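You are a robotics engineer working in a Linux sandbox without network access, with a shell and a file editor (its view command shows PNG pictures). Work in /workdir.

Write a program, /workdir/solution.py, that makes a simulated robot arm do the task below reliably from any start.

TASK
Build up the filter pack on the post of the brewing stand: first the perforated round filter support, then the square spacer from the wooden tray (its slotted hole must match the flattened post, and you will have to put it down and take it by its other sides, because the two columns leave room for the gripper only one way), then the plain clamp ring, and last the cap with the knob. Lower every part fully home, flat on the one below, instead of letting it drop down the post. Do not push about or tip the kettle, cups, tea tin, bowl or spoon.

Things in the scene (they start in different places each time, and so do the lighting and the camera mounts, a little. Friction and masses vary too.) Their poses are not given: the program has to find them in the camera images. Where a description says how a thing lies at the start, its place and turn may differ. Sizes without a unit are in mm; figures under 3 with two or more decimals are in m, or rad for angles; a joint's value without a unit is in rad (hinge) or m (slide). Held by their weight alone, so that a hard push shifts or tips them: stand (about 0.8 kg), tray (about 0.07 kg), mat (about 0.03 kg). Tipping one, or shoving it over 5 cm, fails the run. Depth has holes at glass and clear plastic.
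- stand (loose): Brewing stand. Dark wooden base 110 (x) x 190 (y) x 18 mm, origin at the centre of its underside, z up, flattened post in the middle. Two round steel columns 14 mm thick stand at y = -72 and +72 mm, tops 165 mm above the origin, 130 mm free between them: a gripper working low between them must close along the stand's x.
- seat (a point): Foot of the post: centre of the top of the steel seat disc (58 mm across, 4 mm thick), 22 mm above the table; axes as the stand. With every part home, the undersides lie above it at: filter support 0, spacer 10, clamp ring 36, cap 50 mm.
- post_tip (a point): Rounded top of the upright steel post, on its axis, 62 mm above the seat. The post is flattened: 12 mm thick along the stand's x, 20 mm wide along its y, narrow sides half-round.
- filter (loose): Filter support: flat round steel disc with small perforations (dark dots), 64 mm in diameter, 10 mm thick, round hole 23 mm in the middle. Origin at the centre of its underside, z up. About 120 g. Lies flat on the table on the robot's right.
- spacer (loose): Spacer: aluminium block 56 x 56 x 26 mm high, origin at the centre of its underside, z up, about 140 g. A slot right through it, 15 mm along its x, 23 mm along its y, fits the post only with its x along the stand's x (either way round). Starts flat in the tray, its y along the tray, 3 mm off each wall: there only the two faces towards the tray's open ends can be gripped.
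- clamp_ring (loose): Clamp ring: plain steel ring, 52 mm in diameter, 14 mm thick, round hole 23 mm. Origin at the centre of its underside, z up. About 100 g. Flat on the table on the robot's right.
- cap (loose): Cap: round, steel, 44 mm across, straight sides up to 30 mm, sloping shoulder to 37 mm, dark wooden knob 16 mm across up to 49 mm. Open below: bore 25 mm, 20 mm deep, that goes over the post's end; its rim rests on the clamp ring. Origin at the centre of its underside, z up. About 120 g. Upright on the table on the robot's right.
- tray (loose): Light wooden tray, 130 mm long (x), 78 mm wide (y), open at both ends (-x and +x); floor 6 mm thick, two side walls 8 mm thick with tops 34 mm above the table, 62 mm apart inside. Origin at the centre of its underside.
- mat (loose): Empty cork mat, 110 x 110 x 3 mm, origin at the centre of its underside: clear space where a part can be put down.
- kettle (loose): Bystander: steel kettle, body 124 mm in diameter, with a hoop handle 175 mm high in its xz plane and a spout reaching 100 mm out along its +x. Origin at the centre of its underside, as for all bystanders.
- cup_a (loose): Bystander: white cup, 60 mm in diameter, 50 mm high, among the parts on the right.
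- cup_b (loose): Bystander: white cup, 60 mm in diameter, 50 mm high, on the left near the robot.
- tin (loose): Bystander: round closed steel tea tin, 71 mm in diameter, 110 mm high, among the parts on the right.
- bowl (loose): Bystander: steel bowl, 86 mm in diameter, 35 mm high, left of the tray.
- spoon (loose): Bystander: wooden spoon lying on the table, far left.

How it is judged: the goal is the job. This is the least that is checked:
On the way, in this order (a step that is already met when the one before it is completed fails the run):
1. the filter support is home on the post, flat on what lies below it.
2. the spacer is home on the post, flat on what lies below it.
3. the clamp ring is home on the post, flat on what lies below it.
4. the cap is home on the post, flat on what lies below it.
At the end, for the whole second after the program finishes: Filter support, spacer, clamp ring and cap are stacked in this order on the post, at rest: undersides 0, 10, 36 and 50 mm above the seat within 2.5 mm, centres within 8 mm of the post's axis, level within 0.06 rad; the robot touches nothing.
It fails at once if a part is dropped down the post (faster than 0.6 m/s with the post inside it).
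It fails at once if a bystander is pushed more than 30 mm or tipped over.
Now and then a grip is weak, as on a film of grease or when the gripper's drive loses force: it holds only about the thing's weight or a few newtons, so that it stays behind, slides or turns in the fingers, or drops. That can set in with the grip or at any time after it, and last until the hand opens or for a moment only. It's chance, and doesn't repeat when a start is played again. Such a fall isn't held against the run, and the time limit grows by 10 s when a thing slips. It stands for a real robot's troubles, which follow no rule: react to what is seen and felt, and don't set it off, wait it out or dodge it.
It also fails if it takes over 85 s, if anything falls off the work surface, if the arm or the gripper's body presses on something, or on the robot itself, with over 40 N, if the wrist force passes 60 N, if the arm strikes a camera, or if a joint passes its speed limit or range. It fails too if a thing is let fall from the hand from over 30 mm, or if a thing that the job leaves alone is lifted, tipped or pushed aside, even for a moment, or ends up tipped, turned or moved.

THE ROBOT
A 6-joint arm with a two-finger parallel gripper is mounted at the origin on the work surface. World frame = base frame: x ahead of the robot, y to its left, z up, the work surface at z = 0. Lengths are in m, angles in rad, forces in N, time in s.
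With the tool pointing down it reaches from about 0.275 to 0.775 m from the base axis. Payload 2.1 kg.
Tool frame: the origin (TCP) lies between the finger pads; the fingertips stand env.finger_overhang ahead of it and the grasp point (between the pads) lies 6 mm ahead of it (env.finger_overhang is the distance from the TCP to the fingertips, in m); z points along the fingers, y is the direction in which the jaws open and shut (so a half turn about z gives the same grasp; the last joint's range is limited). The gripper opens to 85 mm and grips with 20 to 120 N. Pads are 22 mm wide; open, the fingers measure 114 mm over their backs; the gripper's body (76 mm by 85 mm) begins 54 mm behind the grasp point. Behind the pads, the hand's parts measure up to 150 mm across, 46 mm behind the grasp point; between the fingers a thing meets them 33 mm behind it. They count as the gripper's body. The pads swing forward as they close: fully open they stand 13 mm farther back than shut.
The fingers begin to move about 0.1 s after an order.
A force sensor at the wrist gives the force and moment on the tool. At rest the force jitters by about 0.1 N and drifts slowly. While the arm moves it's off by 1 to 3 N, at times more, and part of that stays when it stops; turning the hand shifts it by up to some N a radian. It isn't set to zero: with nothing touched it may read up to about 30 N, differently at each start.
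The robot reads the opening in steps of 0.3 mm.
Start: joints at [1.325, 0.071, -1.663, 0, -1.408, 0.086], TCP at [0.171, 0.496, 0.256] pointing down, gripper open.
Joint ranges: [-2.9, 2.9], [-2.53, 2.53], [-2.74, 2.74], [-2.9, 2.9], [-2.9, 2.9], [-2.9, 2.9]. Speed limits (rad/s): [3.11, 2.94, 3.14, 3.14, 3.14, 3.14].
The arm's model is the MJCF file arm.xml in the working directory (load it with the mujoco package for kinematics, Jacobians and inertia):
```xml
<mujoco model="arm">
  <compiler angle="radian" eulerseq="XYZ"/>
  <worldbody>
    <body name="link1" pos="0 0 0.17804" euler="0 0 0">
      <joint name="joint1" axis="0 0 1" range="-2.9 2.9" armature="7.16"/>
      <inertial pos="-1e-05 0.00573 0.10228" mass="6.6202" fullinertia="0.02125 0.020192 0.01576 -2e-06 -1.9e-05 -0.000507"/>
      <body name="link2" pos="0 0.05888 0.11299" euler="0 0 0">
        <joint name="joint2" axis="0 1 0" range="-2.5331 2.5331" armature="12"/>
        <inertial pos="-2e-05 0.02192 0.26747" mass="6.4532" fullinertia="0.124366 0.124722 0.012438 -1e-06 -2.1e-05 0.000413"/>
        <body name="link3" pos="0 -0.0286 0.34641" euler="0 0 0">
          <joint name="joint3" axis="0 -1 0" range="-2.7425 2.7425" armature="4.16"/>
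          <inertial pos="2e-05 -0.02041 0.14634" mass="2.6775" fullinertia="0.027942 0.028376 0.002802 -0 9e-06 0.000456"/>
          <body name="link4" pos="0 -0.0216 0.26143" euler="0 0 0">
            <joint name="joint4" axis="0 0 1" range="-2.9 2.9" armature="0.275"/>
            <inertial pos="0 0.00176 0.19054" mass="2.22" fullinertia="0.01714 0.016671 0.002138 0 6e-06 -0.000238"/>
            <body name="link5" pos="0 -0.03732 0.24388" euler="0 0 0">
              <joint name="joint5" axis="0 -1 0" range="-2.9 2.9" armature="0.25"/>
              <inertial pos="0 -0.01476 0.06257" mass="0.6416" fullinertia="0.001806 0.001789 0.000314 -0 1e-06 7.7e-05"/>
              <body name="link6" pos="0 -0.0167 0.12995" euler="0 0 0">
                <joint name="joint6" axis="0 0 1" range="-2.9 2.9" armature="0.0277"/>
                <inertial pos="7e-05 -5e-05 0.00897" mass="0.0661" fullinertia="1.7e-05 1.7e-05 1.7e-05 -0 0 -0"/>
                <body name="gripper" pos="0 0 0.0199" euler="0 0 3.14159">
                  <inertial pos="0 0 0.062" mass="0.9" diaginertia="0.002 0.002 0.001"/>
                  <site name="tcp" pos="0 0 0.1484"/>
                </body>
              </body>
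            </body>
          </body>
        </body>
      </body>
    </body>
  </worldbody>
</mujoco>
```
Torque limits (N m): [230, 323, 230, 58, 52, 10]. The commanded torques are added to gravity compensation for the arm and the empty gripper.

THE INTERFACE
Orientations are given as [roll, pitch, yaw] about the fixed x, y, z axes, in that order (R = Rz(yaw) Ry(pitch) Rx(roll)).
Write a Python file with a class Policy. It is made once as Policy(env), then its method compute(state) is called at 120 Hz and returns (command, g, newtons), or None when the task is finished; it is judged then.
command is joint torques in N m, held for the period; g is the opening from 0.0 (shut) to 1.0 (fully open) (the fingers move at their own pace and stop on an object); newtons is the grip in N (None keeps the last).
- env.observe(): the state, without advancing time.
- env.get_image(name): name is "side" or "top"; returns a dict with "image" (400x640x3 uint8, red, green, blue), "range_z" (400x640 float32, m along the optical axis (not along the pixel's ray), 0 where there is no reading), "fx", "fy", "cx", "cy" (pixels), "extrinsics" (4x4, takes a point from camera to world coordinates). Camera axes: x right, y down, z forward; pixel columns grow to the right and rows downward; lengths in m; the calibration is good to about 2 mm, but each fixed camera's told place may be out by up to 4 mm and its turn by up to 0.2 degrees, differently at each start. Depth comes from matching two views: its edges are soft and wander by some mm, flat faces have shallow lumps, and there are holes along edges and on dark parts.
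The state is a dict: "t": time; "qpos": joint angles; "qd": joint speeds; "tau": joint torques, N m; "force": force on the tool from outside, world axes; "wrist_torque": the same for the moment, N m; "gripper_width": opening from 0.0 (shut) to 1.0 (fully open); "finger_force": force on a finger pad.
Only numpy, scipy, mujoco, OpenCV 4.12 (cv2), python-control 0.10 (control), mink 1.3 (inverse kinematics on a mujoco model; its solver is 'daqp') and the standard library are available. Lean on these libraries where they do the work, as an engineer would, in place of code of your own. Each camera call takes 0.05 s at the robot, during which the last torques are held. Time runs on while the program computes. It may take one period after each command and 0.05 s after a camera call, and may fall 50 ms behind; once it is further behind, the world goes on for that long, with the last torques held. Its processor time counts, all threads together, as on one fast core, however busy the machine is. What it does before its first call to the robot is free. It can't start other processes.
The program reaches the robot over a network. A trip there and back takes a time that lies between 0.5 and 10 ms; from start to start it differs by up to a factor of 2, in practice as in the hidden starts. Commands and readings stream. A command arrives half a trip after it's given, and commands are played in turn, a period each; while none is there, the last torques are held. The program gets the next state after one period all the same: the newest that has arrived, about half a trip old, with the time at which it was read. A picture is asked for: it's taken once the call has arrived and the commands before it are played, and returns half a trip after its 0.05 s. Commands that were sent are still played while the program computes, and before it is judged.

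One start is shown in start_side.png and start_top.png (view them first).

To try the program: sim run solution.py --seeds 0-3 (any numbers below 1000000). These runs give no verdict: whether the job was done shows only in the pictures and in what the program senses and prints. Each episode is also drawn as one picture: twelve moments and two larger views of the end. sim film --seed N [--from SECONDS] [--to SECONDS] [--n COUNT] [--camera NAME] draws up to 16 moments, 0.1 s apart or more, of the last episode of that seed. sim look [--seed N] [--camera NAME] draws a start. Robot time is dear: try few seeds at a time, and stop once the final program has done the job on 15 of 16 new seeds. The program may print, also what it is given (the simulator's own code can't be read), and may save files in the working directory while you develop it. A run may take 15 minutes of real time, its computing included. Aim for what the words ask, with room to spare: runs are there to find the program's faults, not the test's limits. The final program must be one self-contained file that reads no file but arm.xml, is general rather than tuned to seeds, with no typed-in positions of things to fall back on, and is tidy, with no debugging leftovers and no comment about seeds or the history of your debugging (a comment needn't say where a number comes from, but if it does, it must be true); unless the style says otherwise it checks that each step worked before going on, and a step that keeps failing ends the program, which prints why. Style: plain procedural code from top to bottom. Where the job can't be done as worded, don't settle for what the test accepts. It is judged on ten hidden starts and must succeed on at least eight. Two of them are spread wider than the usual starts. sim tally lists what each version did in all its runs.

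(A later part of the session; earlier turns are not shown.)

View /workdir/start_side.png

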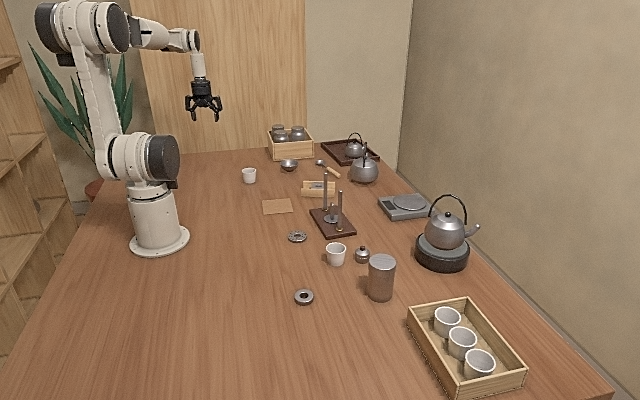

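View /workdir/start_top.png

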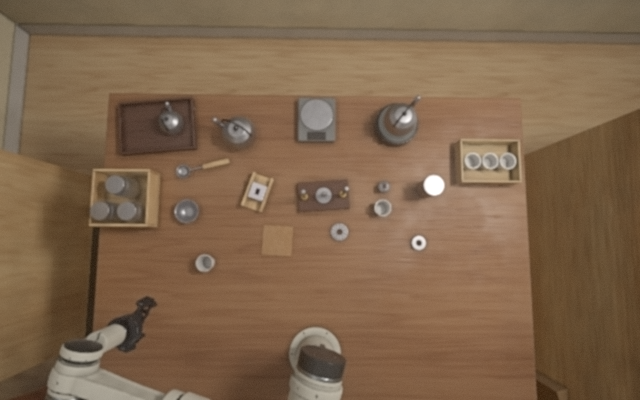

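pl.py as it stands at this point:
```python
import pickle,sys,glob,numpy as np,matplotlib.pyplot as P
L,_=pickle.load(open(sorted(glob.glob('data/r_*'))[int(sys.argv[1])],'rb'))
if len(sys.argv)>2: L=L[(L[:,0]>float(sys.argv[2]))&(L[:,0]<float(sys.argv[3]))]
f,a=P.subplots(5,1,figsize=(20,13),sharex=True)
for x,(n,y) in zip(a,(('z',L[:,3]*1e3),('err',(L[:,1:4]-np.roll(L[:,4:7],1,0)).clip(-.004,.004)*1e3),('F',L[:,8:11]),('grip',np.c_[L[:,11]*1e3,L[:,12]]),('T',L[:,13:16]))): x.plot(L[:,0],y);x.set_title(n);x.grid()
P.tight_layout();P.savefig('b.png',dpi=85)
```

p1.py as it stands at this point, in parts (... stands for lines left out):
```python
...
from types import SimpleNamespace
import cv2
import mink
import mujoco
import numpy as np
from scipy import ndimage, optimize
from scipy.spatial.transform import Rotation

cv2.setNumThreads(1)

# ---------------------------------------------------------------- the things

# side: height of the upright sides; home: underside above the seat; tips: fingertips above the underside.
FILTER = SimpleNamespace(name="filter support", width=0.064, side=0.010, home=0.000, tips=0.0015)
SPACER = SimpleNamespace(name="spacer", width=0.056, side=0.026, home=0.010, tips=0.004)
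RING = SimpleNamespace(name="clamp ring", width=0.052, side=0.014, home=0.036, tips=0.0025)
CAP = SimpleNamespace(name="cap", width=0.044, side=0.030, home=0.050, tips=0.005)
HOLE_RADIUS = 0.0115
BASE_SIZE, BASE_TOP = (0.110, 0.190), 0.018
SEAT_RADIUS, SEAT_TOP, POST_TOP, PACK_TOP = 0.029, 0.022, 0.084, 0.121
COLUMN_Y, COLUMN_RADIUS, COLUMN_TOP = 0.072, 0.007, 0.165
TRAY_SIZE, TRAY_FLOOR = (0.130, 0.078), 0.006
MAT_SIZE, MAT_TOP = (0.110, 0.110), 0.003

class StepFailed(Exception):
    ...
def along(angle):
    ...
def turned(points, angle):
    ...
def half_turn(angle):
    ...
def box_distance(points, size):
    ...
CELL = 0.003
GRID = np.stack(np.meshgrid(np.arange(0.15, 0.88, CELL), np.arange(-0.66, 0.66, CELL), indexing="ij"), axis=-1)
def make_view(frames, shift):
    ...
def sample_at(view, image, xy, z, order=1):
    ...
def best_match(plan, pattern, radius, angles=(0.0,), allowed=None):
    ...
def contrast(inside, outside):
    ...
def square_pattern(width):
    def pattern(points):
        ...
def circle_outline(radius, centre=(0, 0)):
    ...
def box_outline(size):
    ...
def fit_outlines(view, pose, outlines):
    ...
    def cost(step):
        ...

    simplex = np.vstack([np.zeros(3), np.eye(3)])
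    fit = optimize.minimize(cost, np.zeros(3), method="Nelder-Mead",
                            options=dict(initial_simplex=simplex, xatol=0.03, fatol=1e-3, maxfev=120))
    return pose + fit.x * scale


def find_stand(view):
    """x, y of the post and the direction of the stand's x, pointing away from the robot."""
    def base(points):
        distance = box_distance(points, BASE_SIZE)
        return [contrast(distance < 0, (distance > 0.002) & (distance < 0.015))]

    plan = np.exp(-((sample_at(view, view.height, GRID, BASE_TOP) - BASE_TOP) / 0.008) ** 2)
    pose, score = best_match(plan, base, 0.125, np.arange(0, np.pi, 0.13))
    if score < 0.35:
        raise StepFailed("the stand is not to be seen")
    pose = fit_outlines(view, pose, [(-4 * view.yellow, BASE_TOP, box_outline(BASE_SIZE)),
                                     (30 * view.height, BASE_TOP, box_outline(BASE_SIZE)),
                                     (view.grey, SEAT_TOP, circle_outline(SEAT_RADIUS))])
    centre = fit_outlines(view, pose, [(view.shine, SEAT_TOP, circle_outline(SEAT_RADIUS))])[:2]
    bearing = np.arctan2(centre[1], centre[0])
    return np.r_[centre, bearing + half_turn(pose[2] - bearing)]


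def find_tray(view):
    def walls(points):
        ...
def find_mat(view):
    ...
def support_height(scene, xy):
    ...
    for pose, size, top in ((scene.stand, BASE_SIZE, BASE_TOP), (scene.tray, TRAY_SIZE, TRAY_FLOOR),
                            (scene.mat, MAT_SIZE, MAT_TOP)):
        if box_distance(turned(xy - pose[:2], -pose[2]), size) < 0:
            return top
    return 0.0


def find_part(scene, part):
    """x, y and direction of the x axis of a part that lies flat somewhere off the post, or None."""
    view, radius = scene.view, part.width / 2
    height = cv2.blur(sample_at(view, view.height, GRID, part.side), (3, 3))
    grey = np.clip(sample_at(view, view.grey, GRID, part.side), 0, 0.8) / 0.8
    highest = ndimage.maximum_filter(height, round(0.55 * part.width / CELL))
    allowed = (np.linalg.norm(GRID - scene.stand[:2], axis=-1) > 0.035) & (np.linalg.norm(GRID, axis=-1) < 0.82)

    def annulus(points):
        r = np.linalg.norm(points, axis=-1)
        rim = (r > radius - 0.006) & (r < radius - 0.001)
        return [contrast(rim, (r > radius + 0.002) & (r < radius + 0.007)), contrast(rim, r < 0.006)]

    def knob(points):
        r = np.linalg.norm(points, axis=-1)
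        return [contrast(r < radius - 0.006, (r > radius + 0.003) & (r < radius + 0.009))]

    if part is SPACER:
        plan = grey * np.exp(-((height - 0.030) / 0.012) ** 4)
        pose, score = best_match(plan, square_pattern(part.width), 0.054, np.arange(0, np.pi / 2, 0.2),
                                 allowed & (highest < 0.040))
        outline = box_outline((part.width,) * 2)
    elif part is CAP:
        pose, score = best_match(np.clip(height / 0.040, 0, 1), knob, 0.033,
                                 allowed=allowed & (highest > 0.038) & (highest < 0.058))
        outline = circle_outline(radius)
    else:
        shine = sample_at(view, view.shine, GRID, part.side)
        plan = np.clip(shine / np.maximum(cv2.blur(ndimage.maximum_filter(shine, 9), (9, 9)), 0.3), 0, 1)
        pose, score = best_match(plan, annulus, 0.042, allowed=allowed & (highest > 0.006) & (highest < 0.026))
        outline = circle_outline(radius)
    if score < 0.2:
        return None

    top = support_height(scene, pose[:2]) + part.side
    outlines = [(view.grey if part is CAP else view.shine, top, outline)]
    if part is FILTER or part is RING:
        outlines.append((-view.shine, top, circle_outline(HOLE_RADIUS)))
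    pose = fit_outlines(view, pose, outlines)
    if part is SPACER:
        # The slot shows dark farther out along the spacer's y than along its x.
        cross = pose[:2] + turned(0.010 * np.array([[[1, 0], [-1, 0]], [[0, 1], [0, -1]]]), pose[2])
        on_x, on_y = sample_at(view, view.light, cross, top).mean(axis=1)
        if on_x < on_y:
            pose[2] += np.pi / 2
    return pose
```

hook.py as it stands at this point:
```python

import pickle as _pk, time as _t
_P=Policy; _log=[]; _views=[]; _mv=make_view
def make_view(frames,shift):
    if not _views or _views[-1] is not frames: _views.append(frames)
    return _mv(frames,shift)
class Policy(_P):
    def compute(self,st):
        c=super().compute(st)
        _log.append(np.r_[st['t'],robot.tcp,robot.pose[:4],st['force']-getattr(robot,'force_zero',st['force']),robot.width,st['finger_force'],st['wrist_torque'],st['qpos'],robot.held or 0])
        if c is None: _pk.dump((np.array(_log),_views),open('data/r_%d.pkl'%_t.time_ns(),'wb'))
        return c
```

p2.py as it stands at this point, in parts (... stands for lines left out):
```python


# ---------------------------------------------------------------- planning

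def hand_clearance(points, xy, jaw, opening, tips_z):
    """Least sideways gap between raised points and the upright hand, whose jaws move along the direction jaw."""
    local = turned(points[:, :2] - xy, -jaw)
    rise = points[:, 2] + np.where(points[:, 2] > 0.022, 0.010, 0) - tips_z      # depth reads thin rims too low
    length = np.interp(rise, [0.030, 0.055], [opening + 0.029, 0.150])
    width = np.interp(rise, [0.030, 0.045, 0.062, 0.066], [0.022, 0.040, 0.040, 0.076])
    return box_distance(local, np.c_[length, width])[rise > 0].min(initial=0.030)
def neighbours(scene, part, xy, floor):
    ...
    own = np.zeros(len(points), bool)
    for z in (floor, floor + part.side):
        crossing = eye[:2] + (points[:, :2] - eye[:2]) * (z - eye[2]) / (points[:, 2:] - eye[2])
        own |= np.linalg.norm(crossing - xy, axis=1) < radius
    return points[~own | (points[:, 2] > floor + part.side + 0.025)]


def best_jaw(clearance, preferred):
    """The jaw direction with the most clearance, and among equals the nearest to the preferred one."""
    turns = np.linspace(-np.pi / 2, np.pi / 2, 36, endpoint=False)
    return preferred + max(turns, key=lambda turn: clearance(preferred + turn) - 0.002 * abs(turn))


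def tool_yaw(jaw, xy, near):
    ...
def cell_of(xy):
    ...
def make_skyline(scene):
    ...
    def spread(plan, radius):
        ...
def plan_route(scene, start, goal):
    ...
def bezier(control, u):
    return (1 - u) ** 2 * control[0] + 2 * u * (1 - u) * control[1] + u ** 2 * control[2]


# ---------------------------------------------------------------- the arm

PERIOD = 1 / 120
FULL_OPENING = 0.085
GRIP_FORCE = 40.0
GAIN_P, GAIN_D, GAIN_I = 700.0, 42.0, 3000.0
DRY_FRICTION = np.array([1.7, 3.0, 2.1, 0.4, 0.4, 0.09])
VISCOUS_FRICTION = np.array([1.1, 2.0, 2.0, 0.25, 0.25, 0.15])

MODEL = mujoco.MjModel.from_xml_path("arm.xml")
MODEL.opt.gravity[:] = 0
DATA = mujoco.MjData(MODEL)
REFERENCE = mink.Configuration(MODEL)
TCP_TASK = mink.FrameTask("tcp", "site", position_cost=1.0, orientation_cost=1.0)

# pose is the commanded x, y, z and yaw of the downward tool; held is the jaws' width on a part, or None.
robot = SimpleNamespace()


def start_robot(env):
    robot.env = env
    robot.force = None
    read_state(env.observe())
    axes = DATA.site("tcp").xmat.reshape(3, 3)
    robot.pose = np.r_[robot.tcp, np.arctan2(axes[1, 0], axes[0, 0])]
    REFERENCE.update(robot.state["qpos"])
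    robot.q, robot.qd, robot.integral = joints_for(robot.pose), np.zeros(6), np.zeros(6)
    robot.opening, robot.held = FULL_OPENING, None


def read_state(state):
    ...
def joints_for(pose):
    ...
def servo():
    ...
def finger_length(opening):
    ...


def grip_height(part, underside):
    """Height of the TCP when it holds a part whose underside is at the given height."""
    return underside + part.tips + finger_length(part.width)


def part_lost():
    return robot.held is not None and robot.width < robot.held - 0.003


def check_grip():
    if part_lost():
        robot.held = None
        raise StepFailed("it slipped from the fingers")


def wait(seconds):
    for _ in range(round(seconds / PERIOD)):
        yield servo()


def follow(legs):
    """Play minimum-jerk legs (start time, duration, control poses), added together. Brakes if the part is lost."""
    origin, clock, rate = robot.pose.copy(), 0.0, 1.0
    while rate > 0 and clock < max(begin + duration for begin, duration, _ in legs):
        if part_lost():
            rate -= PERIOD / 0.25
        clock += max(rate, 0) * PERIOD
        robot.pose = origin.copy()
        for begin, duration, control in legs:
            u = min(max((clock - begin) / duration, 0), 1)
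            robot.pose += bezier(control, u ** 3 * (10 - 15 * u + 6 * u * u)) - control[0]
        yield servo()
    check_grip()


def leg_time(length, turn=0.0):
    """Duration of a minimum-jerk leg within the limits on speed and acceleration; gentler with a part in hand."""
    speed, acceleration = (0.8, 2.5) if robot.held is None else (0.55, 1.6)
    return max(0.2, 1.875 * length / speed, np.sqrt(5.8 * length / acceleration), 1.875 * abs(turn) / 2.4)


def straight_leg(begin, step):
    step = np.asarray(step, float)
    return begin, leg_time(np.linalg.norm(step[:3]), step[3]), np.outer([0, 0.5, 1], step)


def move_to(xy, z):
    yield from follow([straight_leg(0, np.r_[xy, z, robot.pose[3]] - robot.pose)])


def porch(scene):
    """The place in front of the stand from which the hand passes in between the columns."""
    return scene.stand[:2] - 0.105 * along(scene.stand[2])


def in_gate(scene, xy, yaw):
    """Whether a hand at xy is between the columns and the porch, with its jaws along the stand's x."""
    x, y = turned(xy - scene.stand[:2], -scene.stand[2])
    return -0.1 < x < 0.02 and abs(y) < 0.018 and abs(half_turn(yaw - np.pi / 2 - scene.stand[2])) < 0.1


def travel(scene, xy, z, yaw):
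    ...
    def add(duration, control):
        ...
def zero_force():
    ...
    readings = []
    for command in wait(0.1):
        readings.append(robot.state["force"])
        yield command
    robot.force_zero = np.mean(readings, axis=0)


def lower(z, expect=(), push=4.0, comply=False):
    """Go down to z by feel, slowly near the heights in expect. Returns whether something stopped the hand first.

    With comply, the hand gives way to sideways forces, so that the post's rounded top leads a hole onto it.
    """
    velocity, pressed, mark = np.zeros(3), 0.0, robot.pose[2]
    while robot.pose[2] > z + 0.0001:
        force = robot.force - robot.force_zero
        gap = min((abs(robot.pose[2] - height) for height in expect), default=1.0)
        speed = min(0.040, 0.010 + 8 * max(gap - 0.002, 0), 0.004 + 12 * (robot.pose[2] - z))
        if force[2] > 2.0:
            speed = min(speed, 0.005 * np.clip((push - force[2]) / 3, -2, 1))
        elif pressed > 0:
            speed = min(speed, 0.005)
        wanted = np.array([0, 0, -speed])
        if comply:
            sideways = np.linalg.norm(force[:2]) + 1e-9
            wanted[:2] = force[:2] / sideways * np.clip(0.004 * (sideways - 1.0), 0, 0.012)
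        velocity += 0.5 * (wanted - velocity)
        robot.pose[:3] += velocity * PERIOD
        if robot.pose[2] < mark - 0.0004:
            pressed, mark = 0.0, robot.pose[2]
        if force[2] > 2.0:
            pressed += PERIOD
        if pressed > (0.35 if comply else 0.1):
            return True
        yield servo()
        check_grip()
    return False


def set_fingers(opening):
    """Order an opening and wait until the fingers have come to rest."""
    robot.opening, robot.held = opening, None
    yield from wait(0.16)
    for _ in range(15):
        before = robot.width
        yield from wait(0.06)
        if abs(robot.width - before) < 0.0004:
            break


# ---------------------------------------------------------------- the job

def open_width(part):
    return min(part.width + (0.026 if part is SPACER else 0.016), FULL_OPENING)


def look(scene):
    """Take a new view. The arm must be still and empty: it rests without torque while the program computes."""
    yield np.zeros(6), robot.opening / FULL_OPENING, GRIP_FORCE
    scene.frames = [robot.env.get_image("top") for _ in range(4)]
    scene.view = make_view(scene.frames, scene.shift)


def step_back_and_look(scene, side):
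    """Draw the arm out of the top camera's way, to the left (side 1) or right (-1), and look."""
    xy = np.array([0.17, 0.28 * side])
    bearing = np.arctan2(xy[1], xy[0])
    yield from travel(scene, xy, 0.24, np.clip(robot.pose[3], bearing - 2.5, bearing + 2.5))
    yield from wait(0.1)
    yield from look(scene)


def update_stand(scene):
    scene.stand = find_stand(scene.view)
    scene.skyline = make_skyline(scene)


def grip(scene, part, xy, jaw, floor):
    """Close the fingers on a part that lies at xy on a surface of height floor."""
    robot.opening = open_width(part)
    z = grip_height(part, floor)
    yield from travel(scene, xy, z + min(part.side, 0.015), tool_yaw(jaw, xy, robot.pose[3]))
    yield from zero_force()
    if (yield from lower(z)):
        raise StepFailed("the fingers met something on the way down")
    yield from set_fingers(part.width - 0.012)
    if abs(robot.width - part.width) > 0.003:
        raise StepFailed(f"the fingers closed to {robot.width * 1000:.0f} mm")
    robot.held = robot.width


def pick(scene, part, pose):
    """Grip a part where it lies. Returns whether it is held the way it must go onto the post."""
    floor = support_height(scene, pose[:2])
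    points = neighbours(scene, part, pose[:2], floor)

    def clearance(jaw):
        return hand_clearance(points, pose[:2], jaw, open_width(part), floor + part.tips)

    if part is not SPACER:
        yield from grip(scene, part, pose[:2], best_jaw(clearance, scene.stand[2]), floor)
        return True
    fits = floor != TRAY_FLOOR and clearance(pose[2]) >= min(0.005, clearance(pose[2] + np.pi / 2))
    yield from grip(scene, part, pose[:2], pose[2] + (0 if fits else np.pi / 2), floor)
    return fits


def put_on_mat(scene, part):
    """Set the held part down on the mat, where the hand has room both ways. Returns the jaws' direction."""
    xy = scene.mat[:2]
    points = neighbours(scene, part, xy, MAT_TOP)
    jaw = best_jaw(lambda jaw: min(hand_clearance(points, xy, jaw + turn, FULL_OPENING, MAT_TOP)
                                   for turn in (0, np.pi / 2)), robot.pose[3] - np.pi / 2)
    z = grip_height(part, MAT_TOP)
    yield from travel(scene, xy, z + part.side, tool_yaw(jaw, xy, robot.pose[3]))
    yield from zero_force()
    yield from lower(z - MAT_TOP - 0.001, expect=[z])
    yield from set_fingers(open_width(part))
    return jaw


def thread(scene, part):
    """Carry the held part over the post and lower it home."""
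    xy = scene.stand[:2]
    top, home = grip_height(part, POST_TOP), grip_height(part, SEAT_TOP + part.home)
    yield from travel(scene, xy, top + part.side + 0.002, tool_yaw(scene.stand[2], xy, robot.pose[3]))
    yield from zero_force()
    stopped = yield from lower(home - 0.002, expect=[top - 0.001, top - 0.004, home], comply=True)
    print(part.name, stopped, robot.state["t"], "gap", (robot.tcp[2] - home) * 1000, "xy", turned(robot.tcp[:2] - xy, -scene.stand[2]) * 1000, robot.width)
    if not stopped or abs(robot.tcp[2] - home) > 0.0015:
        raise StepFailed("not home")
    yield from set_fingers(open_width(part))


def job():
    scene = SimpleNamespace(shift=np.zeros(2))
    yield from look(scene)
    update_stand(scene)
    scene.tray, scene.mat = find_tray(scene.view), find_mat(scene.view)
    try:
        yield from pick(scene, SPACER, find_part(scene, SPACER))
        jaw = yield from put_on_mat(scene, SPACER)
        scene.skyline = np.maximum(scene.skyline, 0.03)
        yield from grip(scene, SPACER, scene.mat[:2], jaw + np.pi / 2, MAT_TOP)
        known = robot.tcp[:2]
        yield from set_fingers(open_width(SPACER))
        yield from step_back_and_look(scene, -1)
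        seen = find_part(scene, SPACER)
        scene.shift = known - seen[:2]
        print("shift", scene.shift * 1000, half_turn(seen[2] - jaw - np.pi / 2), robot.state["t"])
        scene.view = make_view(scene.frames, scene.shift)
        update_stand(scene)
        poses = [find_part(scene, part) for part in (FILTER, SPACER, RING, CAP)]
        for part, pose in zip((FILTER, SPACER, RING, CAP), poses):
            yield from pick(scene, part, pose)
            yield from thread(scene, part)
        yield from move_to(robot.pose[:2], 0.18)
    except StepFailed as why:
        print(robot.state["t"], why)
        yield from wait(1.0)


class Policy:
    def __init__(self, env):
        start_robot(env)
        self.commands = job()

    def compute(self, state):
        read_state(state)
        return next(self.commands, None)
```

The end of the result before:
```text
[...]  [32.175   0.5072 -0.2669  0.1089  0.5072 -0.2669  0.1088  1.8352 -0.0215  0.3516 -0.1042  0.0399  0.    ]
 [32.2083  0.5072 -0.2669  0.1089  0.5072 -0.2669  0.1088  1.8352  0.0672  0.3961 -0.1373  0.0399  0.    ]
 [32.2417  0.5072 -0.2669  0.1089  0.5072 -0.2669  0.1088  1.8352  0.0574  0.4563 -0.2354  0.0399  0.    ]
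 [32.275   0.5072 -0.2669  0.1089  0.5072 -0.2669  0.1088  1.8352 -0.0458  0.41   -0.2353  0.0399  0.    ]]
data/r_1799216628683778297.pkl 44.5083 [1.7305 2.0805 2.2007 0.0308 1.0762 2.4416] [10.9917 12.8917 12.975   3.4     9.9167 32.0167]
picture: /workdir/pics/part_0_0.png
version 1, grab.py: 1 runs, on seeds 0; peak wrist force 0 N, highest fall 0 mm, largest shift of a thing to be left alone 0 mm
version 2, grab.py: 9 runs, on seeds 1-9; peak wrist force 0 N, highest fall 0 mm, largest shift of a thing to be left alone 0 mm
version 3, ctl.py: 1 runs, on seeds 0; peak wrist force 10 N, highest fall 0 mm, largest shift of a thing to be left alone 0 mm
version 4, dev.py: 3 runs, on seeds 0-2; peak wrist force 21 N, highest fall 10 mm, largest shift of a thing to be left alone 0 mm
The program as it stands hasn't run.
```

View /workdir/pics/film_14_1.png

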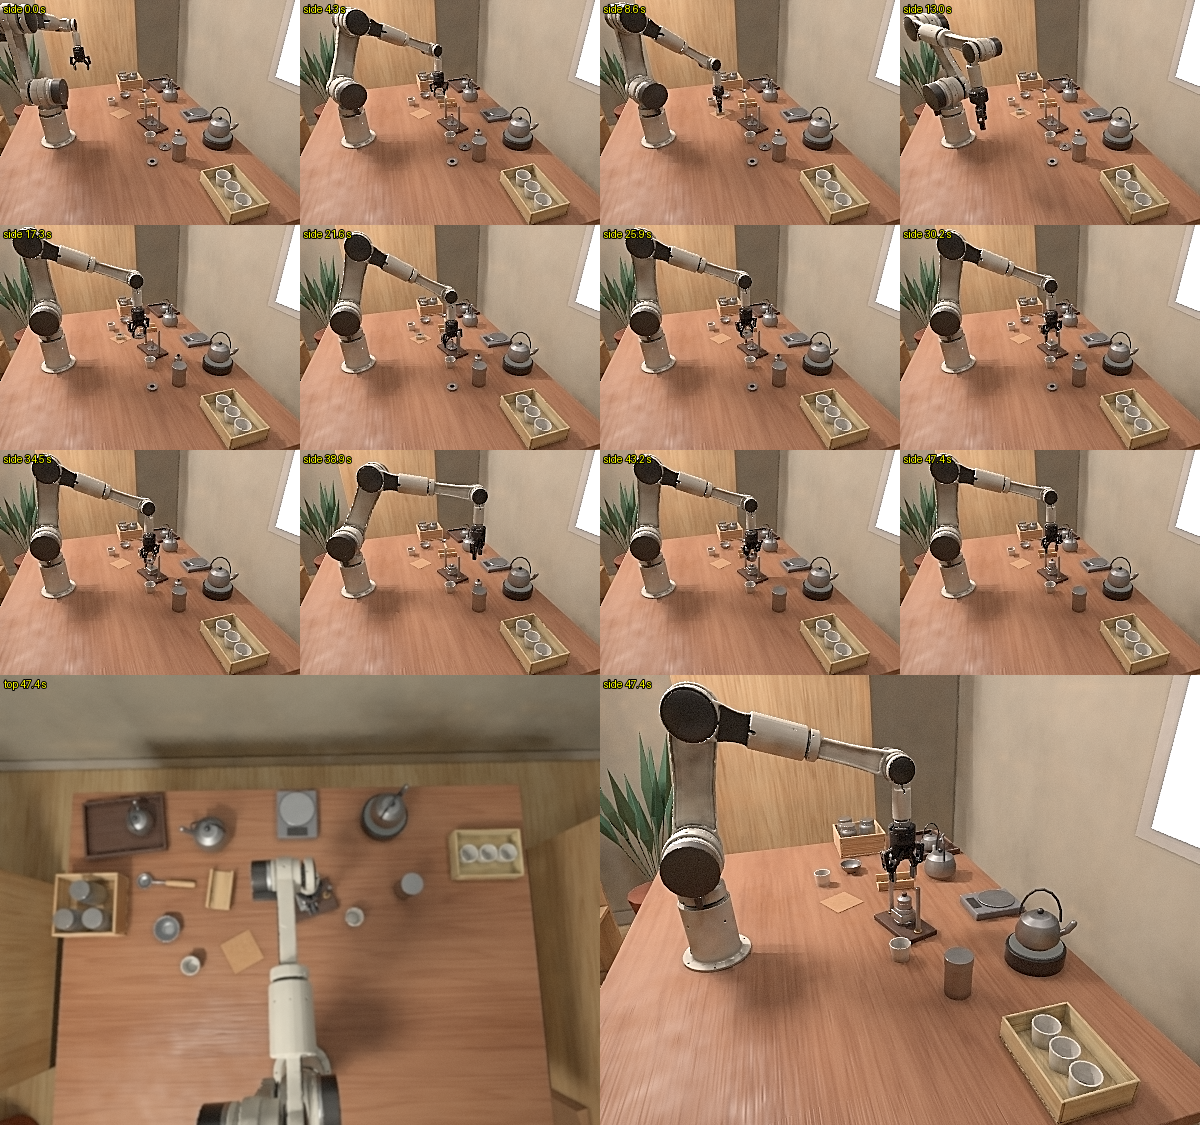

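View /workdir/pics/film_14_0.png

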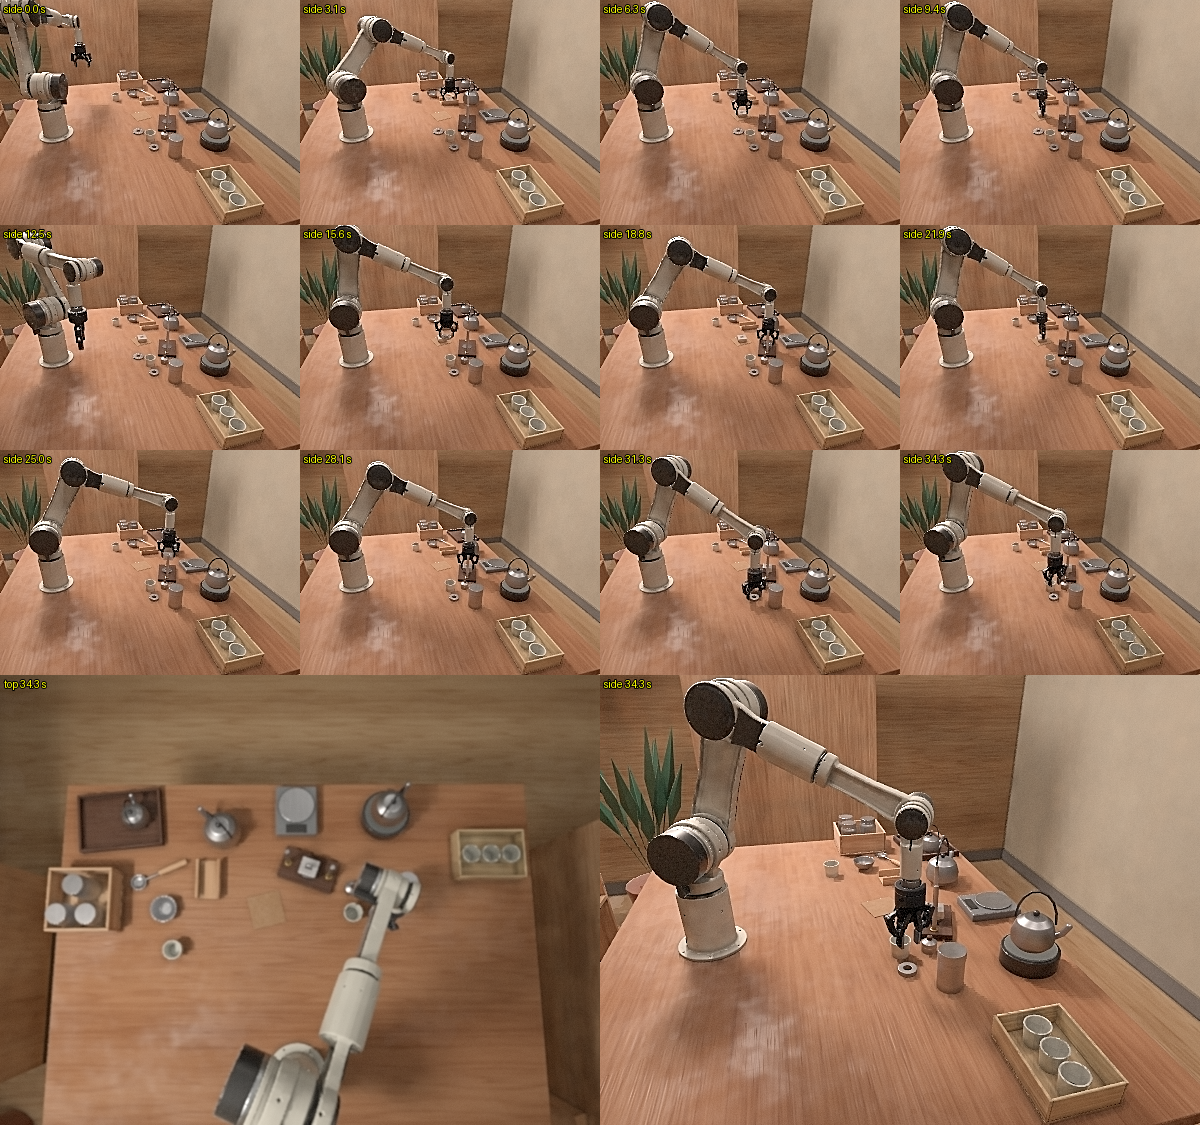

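```bash
cd /workdir; python - <<'E'
s=open('p1.py').read()+open('p2.py').read()
def rep(a,b):
    global s
    assert s.count(a)==1,a
    s=s.replace(a,b)
def between(a,b,new):
    global s
    i=s.index(a);j=s.index(b,i); s=s[:i]+new+s[j:]

between('# side: height','HOLE_RADIUS','''# side: height of the upright sides; home: underside above the seat; tips: fingertips above the underside when held.
FILTER = SimpleNamespace(name="filter support", width=0.064, side=0.010, height=0.010, home=0.000, tips=0.0015)
SPACER = SimpleNamespace(name="spacer", width=0.056, side=0.026, height=0.026, home=0.010, tips=0.004)
RING = SimpleNamespace(name="clamp ring", width=0.052, side=0.014, height=0.014, home=0.036, tips=0.002)
CAP = SimpleNamespace(name="cap", width=0.044, side=0.030, height=0.049, home=0.050, tips=0.005)
PARTS = (FILTER, SPACER, RING, CAP)
''')
between('    pose = fit_outlines(view, pose, [(-4','    centre = fit','    pose = fit_stand_frame(view, pose)\n')
rep('def find_stand(view):','''def fit_stand_frame(view, pose):
    """Refine the stand's pose from its base and its columns' tops, which stay in view as the pack grows."""
    base = [(image, BASE_TOP, box_outline(BASE_SIZE)) for image in (-4 * view.yellow, 30 * view.height)]
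    tops = [(view.shine, COLUMN_TOP, circle_outline(COLUMN_RADIUS, (0, y))) for y in (-COLUMN_Y, COLUMN_Y)]
    return fit_outlines(view, fit_outlines(view, pose, base), base[:1] + tops)


def find_stand(view):''')
rep('''    """x, y of the post and the direction of the stand's x, pointing away from the robot."""
''','''    """x, y of the bare seat and the direction of the stand's x, pointing away from the robot."""
''')
between('def find_part','    def annulus','''def find_part(scene, part):
    """x, y and direction of the x axis of a part that lies somewhere off the post."""
    view, radius = scene.view, part.width / 2
    height = cv2.blur(sample_at(view, view.height, GRID, part.side), (3, 3))
    highest = ndimage.maximum_filter(height, round(0.55 * part.width / CELL))
    allowed = (distance_from(scene.stand) > 0.042) & (distance_from((0, 0)) < 0.82)
    leaning = 0.0
    if part.name in scene.poses:
        # It is where it was last seen or where something new lies. After a fall it may lean on something.
        risen = cv2.blur(sample_at(view, view.height - scene.first_height, GRID, part.side), (13, 13)) > 0.003
        allowed &= risen | (distance_from(scene.poses[part.name]) < 0.035)
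        for name, pose in scene.poses.items():
            if name != part.name:
                allowed &= distance_from(pose) > 0.025
        leaning = 0.025

''')
between('    if part is SPACER:\n        plan','    top = support','''    if part is SPACER:
        grey = np.clip(sample_at(view, view.grey, GRID, part.side) / 0.8, 0, 1)
        plan = grey * np.interp(height, [0.015, 0.022, 0.038 + leaning, 0.045 + leaning], [0, 1, 1, 0])
        pose, score = best_match(plan, square_pattern(part.width), 0.054, np.arange(0, np.pi / 2, 0.2),
                                 allowed & (highest < 0.042 + leaning))
    elif part is CAP:
        pose, score = best_match(np.clip(height / 0.040, 0, 1), dome, 0.033,
                                 allowed=allowed & (highest > 0.034) & (highest < 0.058 + leaning))
    else:
        shine = sample_at(view, view.shine, GRID, part.side)
        plan = np.clip(shine / np.maximum(cv2.blur(ndimage.maximum_filter(shine, 9), (9, 9)), 0.3), 0, 1)
        pose, score = best_match(plan, annulus, 0.042,
                                 allowed=allowed & (highest > 0.005) & (highest < 0.026 + leaning))
    if score < 0.15:
        raise StepFailed(f"the {part.name} is not to be seen")

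    outline = box_outline((part.width, part.width)) if part is SPACER else circle_outline(radius)
''')
rep('def knob(','def dome(')
rep('def make_view(','''def distance_from(place):
    return np.hypot(GRID[..., 0] - place[0], GRID[..., 1] - place[1])


def make_view(''')
rep('''

# ---------------------------------------------------------------- planning''','''

def measure_lie(scene, part, xy):
    """Height of a part's underside at its centre and, if it does not lie flat, its level direction (else None)."""
    floor = support_height(scene, xy)
    if part is CAP:
        return floor, None
    ring = circle_outline((part.width / 2 + HOLE_RADIUS) / 2)[0]
    tops = sample_at(scene.view, scene.view.height, xy + ring, floor + part.side)
    *slope, top = np.linalg.lstsq(np.c_[ring, np.ones(len(ring))], tops, rcond=None)[0]
    if np.hypot(*slope) < 0.2 and -0.009 < top - part.side - floor < 0.005:
        return floor, None
    return max(top - part.side, 0), np.arctan2(slope[1], slope[0]) + np.pi / 2


# ---------------------------------------------------------------- planning''')
rep('''def best_jaw(clearance, preferred):
    """The jaw direction with the most clearance, and among equals the nearest to the preferred one."""''','''def best_jaw(clearance, preferred, cost=0.002):
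    """The jaw direction with the most clearance, less a cost for each radian away from the preferred one."""''')
rep('- 0.002 * abs(turn))','- cost * abs(turn))')
rep('GRIP_FORCE = 40.0','GRIP_FORCE = 30.0\nJOINT_SPEED = 2.3')
between('def part_lost','def wait','''def part_lost():
    return robot.held is not None and robot.width < robot.held - 0.004


def grip_weak():
    return robot.held is not None and robot.state["finger_force"] < 0.3 * GRIP_FORCE


def check_grip():
    if part_lost():
        robot.held = None
        raise StepFailed("it slipped from the fingers")


''')
between('def follow','def leg_time','''def follow(legs):
    """Play minimum-jerk legs (start time, duration, control poses), added together.

    The clock slows to keep the joints' speeds down, and brakes to a stop if the grip gives way.
    """
    origin, clock, rate, braking = robot.pose.copy(), 0.0, 1.0, False
    while rate > 0 and clock < max(begin + duration for begin, duration, _ in legs):
        braking = braking or part_lost() or grip_weak()
        if braking:
            rate = max(rate - PERIOD / 0.25, 0)
        else:
            rate = min(1.0, rate + PERIOD, rate * JOINT_SPEED / (np.abs(robot.qd).max() + 1e-9))
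        clock += rate * PERIOD
        robot.pose = origin.copy()
        for begin, duration, control in legs:
            u = min(max((clock - begin) / duration, 0), 1)
            robot.pose += bezier(control, u ** 3 * (10 - 15 * u + 6 * u * u)) - control[0]
        yield servo()
    if braking:
        check_grip()
        robot.firm = False
        raise StepFailed("the grip went weak")


''')
rep('''    return robot.held is not None and robot.state["finger_force"]''','''    return robot.held is not None and robot.firm and robot.state["finger_force"]''')
rep('robot.opening, robot.held = FULL_OPENING, None','robot.opening, robot.held, robot.firm = FULL_OPENING, None, False')
rep("held is the jaws' width on a part, or None.","held is the jaws' width on a part, or None;\n# firm says that this grip has not been found weak.")
rep('def in_gate(scene, xy, yaw):','def in_gate(scene, xy, yaw):')
between('def lower','def set_fingers','''def lower(z, expect=(), push=4.0, comply=False):
    """Go down to z by feel, slowly near the heights in expect. Returns whether something stopped the hand first.

    With comply, the hand gives way to sideways forces from the first touch or expected height on, so that the
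    post's rounded top leads a hole onto it.
    """
    velocity, pressed, giving, mark = np.zeros(3), 0.0, False, robot.pose[2]
    while robot.pose[2] > z + 0.0001:
        force = robot.force - robot.force_zero
        gap = min((abs(robot.pose[2] - height) for height in expect), default=1.0)
        speed = min(0.035, 0.010 + 8 * max(gap - 0.002, 0), 0.004 + 12 * (robot.pose[2] - z))
        if force[2] > 2.0 or pressed > 0:
            speed = min(speed, 0.005 * np.clip((push - force[2]) / 3, -2, 1))
        wanted = np.array([0, 0, -speed])
        giving = comply and (giving or gap < 0.003 or force[2] > 2.0)
        if giving:
            sideways = np.linalg.norm(force[:2]) + 1e-9
            wanted[:2] = force[:2] / sideways * np.clip(0.004 * (sideways - 1.0), 0, 0.012)
        velocity += 0.5 * (wanted - velocity)
        robot.pose[:3] += velocity * PERIOD
        if robot.pose[2] < mark - 0.0004:
            pressed, mark = 0.0, robot.pose[2]
            robot.force_zero += 0.03 * force * ([0, 0, 1] if giving else 1)     # follows the sensor's drift
        if force[2] > 0.7 * push or pressed > 0:
            pressed += PERIOD
        if pressed > (0.4 if comply else 0.15) and force[2] > 0.7 * push:
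            return True
        yield servo()
        check_grip()
    return False


def slide(xy):
    """Move sideways by feel. Returns whether something stopped the hand."""
    step = xy - robot.pose[:2]
    length = np.linalg.norm(step)
    for _ in range(round(length / 0.012 / PERIOD)):
        if (robot.force - robot.force_zero)[:2] @ step / length < -2.5:
            return True
        robot.pose[:2] += step / length * 0.012 * PERIOD
        yield servo()
    return False


''')
between('# ---------------------------------------------------------------- the job','class Policy','''# ---------------------------------------------------------------- the job

ATTEMPTS = 5
SEARCH = 0.005 * np.array([[0, 1], [0, -1], [1, 0], [-1, 0]])       # places to try around the post, in its axes


def open_width(part):
    return part.width + (0.026 if part is SPACER else 0.016)


def look(scene):
    """Take a new view. The arm must be still and empty: it rests without torque while the program computes."""
    yield np.zeros(6), robot.opening / FULL_OPENING, GRIP_FORCE
    scene.frames = [robot.env.get_image("top") for _ in range(4)]
    scene.view = make_view(scene.frames, scene.shift)


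def survey(scene):
    """Find everything as it lies at the start."""
    yield from look(scene)
    scene.first_height = scene.view.height
    scene.stand, scene.tray, scene.mat = find_stand(scene.view), find_tray(scene.view), find_mat(scene.view)
    scene.stand_frame = fit_stand_frame(scene.view, scene.stand)
    scene.skyline = make_skyline(scene)
    for part in PARTS:
        scene.poses[part.name] = find_part(scene, part)


def look_again(scene, part):
    """Draw the arm out of the top camera's way, then find the part and any shift of the stand."""
    xy = np.array([0.17, np.copysign(0.28, robot.pose[1])])
    bearing = np.arctan2(xy[1], xy[0])
    yield from travel(scene, xy, 0.24, np.clip(robot.pose[3], bearing - 2.5, bearing + 2.5))
    yield from wait(0.1)
    yield from look(scene)
    frame = fit_stand_frame(scene.view, scene.stand)
    if np.linalg.norm((frame - scene.stand_frame)[:2]) > 0.001:
        scene.stand, scene.stand_frame = scene.stand + frame - scene.stand_frame, frame
    scene.skyline = make_skyline(scene)
    scene.poses[part.name] = find_part(scene, part)


def close_on(part):
    yield from set_fingers(part.width - 0.014)
    if not -0.005 < robot.width - part.width < 0.003:
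        raise StepFailed(f"the fingers closed to {robot.width * 1000:.0f} mm")
    robot.held, robot.firm = robot.width, True


def grip(scene, part, xy, jaw, floor):
    """Close the fingers on a part that lies at xy with its underside at the height floor."""
    robot.opening = open_width(part)
    z = grip_height(part, floor)
    yield from travel(scene, xy, z + part.side, tool_yaw(jaw, xy, robot.pose[3]))
    yield from zero_force()
    if (yield from lower(z)):
        if robot.pose[2] > z + 0.005:
            raise StepFailed("the fingers met something on the way down")
        yield from move_to(xy, robot.pose[2] + 0.001 + finger_length(part.width) - finger_length(robot.opening))
    yield from close_on(part)


def pick(scene, part, disturbed):
    """Grip a part where it was last seen. Returns whether it is held the way it must go onto the post."""
    xy, angle = scene.poses[part.name][:2], scene.poses[part.name][2]
    floor, level = measure_lie(scene, part, xy) if disturbed else (support_height(scene, xy), None)
    points = neighbours(scene, part, xy, floor)

    def clearance(jaw):
        return hand_clearance(points, xy, jaw, open_width(part), floor + part.tips)

    ready = level is None
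    if part is not SPACER:
        jaw = best_jaw(clearance, scene.stand[2]) if ready else best_jaw(clearance, level, cost=0.02)
    elif floor == TRAY_FLOOR:
        jaw = min(angle, angle + np.pi / 2, key=lambda jaw: abs(half_turn(jaw - scene.tray[2])))
    else:
        jaw = angle if clearance(angle) >= min(0.003, clearance(angle + np.pi / 2)) else angle + np.pi / 2
    yield from grip(scene, part, xy, jaw, floor)
    return ready and (part is not SPACER or jaw == angle)


def free_place(scene):
    """The nearest place on the bare table with room for the hand all round."""
    off_mat = box_distance(turned(GRID - scene.mat[:2], -scene.mat[2]), MAT_SIZE) > 0.05
    free = off_mat & (scene.skyline < 0.012) & (GRID[..., 0] > 0.34) & (distance_from((0, 0)) < 0.70)
    if not free.any():
        raise StepFailed("there is no room to put it down")
    return GRID[free][distance_from(robot.pose)[free].argmin()]


def put_down(scene, part, xy):
    """Set the held part down, turned so that the hand has room both ways. Returns the jaws' direction."""
    floor = support_height(scene, xy)
    points = neighbours(scene, part, xy, floor)
    jaw = best_jaw(lambda jaw: min(hand_clearance(points, xy, jaw + turn, open_width(part), floor)
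                                   for turn in (0, np.pi / 2)), robot.pose[3] - np.pi / 2)
    z = grip_height(part, floor)
    yield from travel(scene, xy, z + 0.028, tool_yaw(jaw, xy, robot.pose[3]))
    yield from zero_force()
    yield from lower(z - MAT_TOP - 0.001, expect=[z])
    yield from set_fingers(open_width(part))
    scene.skyline = np.maximum(scene.skyline, (distance_from(xy) < 0.11) * (floor + part.height))
    return jaw


def feel_on_post(scene, part, highest):
    """Touch a part on the post from above. Returns the height of its underside, or None if it is not there."""
    xy, home = scene.stand[:2], SEAT_TOP + part.home
    opening = 0.0 if part is CAP else part.width - 0.020
    above = part.height + finger_length(opening)
    yield from move_to(xy, highest + above + 0.004)
    yield from set_fingers(opening)
    yield from zero_force()
    touched = yield from lower(home + above - 0.004, expect=[POST_TOP + above, home + above])
    underside = robot.tcp[2] - above if touched else None
    yield from move_to(xy, robot.pose[2] + 0.004)
    yield from set_fingers(open_width(part))
    return underside


def is_home(part, underside):
    return underside is not None and abs(underside - SEAT_TOP - part.home) < 0.002


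def lower_home(scene, part):
    """Lower the held part down the post until it rests on what lies below, and let it go there."""
    offset = grip_height(part, 0)
    top, home = POST_TOP + offset, SEAT_TOP + part.home + offset
    expect = [top - 0.001, top - 0.004, home]
    yield from zero_force()
    stopped = yield from lower(home - 0.002, expect, comply=True)
    threaded = robot.tcp[2] < top - 0.007
    for place in scene.stand[:2] + turned(SEARCH, scene.stand[2]):
        if threaded:
            break
        here = robot.pose.copy()
        yield from move_to(here[:2], here[2] + 0.002)
        threaded = yield from slide(place)          # a part that hangs low in the fingers may be on the post already
        if threaded:
            yield from move_to(here[:2], robot.pose[2])
        stopped = yield from lower(home - 0.002, expect + [here[2]], comply=True)
        threaded = threaded or robot.tcp[2] < top - 0.007
    if not threaded:
        raise StepFailed("it does not go onto the post")

    if stopped and not is_home(part, robot.tcp[2] - offset):
        stopped = yield from lower(home - 0.002, expect + [robot.pose[2]], push=10.0, comply=True)
    underside = robot.tcp[2] - offset
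    if robot.tcp[2] - home > part.side - part.tips:     # more than sliding in the fingers can account for
        raise StepFailed("it jams on the post")
    yield from set_fingers(open_width(part))
    if not (stopped and is_home(part, underside)):
        if not is_home(part, (yield from feel_on_post(scene, part, underside + 0.002))):
            raise StepFailed("it does not lie home")


def recover(scene, part):
    """Empty the hand after a failed step and find out where the part is.

    Returns the height of its underside if it is on the post, else None.
    """
    at_post = np.linalg.norm(robot.pose[:2] - scene.stand[:2]) < 0.012
    if robot.held is not None:
        robot.firm = False
        if at_post:
            yield from move_to(robot.pose[:2], grip_height(part, POST_TOP + 0.035))
        yield from put_down(scene, part, free_place(scene))
    else:
        yield from set_fingers(open_width(part))
        if at_post:
            underside = yield from feel_on_post(scene, part, POST_TOP)
            if underside is not None:
                return underside
    yield from look_again(scene, part)
    return None


def stage_spacer(scene, part, retry):
    """Move the spacer to the mat and centre it by its other sides. Its known place then corrects the camera's."""
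    if retry:
        yield from recover(scene, part)
    yield from pick(scene, part, retry)
    jaw = yield from put_down(scene, part, scene.mat[:2])
    yield from grip(scene, part, scene.mat[:2], jaw + np.pi / 2, MAT_TOP)
    known = robot.tcp[:2]
    yield from set_fingers(open_width(part))
    yield from look_again(scene, part)
    shift = known - scene.poses[part.name][:2]
    if np.linalg.norm(shift) > 0.014:
        raise StepFailed("it is not where it was put down")
    scene.shift = shift
    scene.view = make_view(scene.frames, shift)
    for pose in (scene.stand, scene.stand_frame, scene.tray, scene.mat, *scene.poses.values()):
        pose[:2] += shift
    scene.skyline = make_skyline(scene)


def mount(scene, part, retry):
    """Take a part from where it lies to its home on the post."""
    underside = (yield from recover(scene, part)) if retry else None
    if underside is None:
        if not (yield from pick(scene, part, retry)):
            raise StepFailed("it has to be put down and gripped afresh")
        xy = scene.stand[:2]
        yield from travel(scene, xy, grip_height(part, POST_TOP + part.side + 0.002),
                          tool_yaw(scene.stand[2], xy, robot.pose[3]))
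        yield from lower_home(scene, part)
    elif not is_home(part, underside):
        yield from lower(grip_height(part, underside))
        yield from close_on(part)
        yield from move_to(robot.pose[:2], robot.pose[2] + 0.004)
        yield from lower_home(scene, part)
    del scene.poses[part.name]


def persist(step, scene, part):
    """Run a step until it works, a limited number of times."""
    for attempt in range(ATTEMPTS):
        try:
            return (yield from step(scene, part, attempt > 0))
        except StepFailed as why:
            print(f"{robot.state['t']:.1f} s, {part.name}: {why}")
    raise StepFailed(f"handling the {part.name} failed {ATTEMPTS} times")


def job():
    scene = SimpleNamespace(shift=np.zeros(2), poses={})
    try:
        yield from survey(scene)
        yield from persist(stage_spacer, scene, SPACER)
        for part in PARTS:
            yield from persist(mount, scene, part)
            print(f"{robot.state['t']:.1f} s, {part.name}: home")
        yield from move_to(robot.pose[:2], PACK_TOP + 0.06)
    except StepFailed as why:
        print(f"Giving up: {why}")
    yield from wait(0.2)


''')
open('solution.py','w').write(s)
E
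cat >> hook.py <<'E'
_ih=is_home
def is_home(part,u):
    print('   ',part.name,'gap',None if u is None else round((u-SEAT_TOP-part.home)*1e3,1),'dxy',(turned(robot.tcp[:2]-_S[0].stand[:2],-_S[0].stand[2])*1e3).round(1),'shift',(_S[0].shift*1e3).round(1)); return _ih(part,u)
_S=[];_gr=grip
def grip(scene,part,xy,jaw,floor):
    _S[:]=[scene]; c=hand_clearance(neighbours(scene,part,xy,floor),xy,jaw,open_width(part),floor+part.tips)
    if c<.01 or floor not in(0,.003,.006): print('    grip',part.name,xy.round(3),'clear %.1f floor %.1f'%(c*1e3,floor*1e3))
    yield from _gr(scene,part,xy,jaw,floor)
E
# fault test 1: aim beside the post, to exercise compliance and search
cat > inj1.py <<'E'
_lh=lower_home
def lower_home(scene,part):
    o={'filter support':(0,.004),'spacer':(.004,-.004),'clamp ring':(0,-.008),'cap':(.005,.006)}[part.name]
    d=turned(o,scene.stand[2]); scene.stand[:2]+=d
    try:
        yield from move_to(scene.stand[:2],robot.pose[2]); yield from _lh(scene,part)
    finally: scene.stand[:2]-=d
    print('feel',(yield from feel_on_post(scene,part,SEAT_TOP+part.home))-SEAT_TOP-part.home)
E
cat solution.py hook.py inj1.py > dev.py; rm data/r_*; sim run dev.py --seeds 3; python pl.py 0
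```

View /workdir/b.png

```text
seed 3: ran (59.49 s, 1.08 s of it while the program computed)
  peaks (forces smoothed over 0.04 s; joint_speed as a share of its limit): {'wrist_N': 15.92, 'joint_speed': 0.72}
  printed:
        filter support gap 0.8 dxy [-0.4 -2.2] shift [-0.8  1.5]
        filter support gap 0.8 dxy [-0.8 -2.2] shift [-0.8  1.5]
    feel 9.620260964818966e-05
    23.9 s, filter support: home
        spacer gap 0.4 dxy [-3.5  5. ] shift [-0.8  1.5]
        spacer gap 0.4 dxy [-3.8  5. ] shift [-0.8  1.5]
    feel 9.935466452045023e-05
    36.5 s, spacer: home
        clamp ring gap 0.6 dxy [-0.   6.2] shift [-0.8  1.5]
        clamp ring gap 0.6 dxy [-0.4  5.9] shift [-0.8  1.5]
    feel 8.231513221224757e-05
    47.6 s, clamp ring: home
        cap gap 0.4 dxy [-1.6 -3.3] shift [-0.8  1.5]
        cap gap 0.4 dxy [-2.  -2.7] shift [-0.8  1.5]
    feel 2.3801368630123332e-05
    57.7 s, cap: home
seed 3 drawn, picture: /workdir/pics/film_15_3.png
1 run
```

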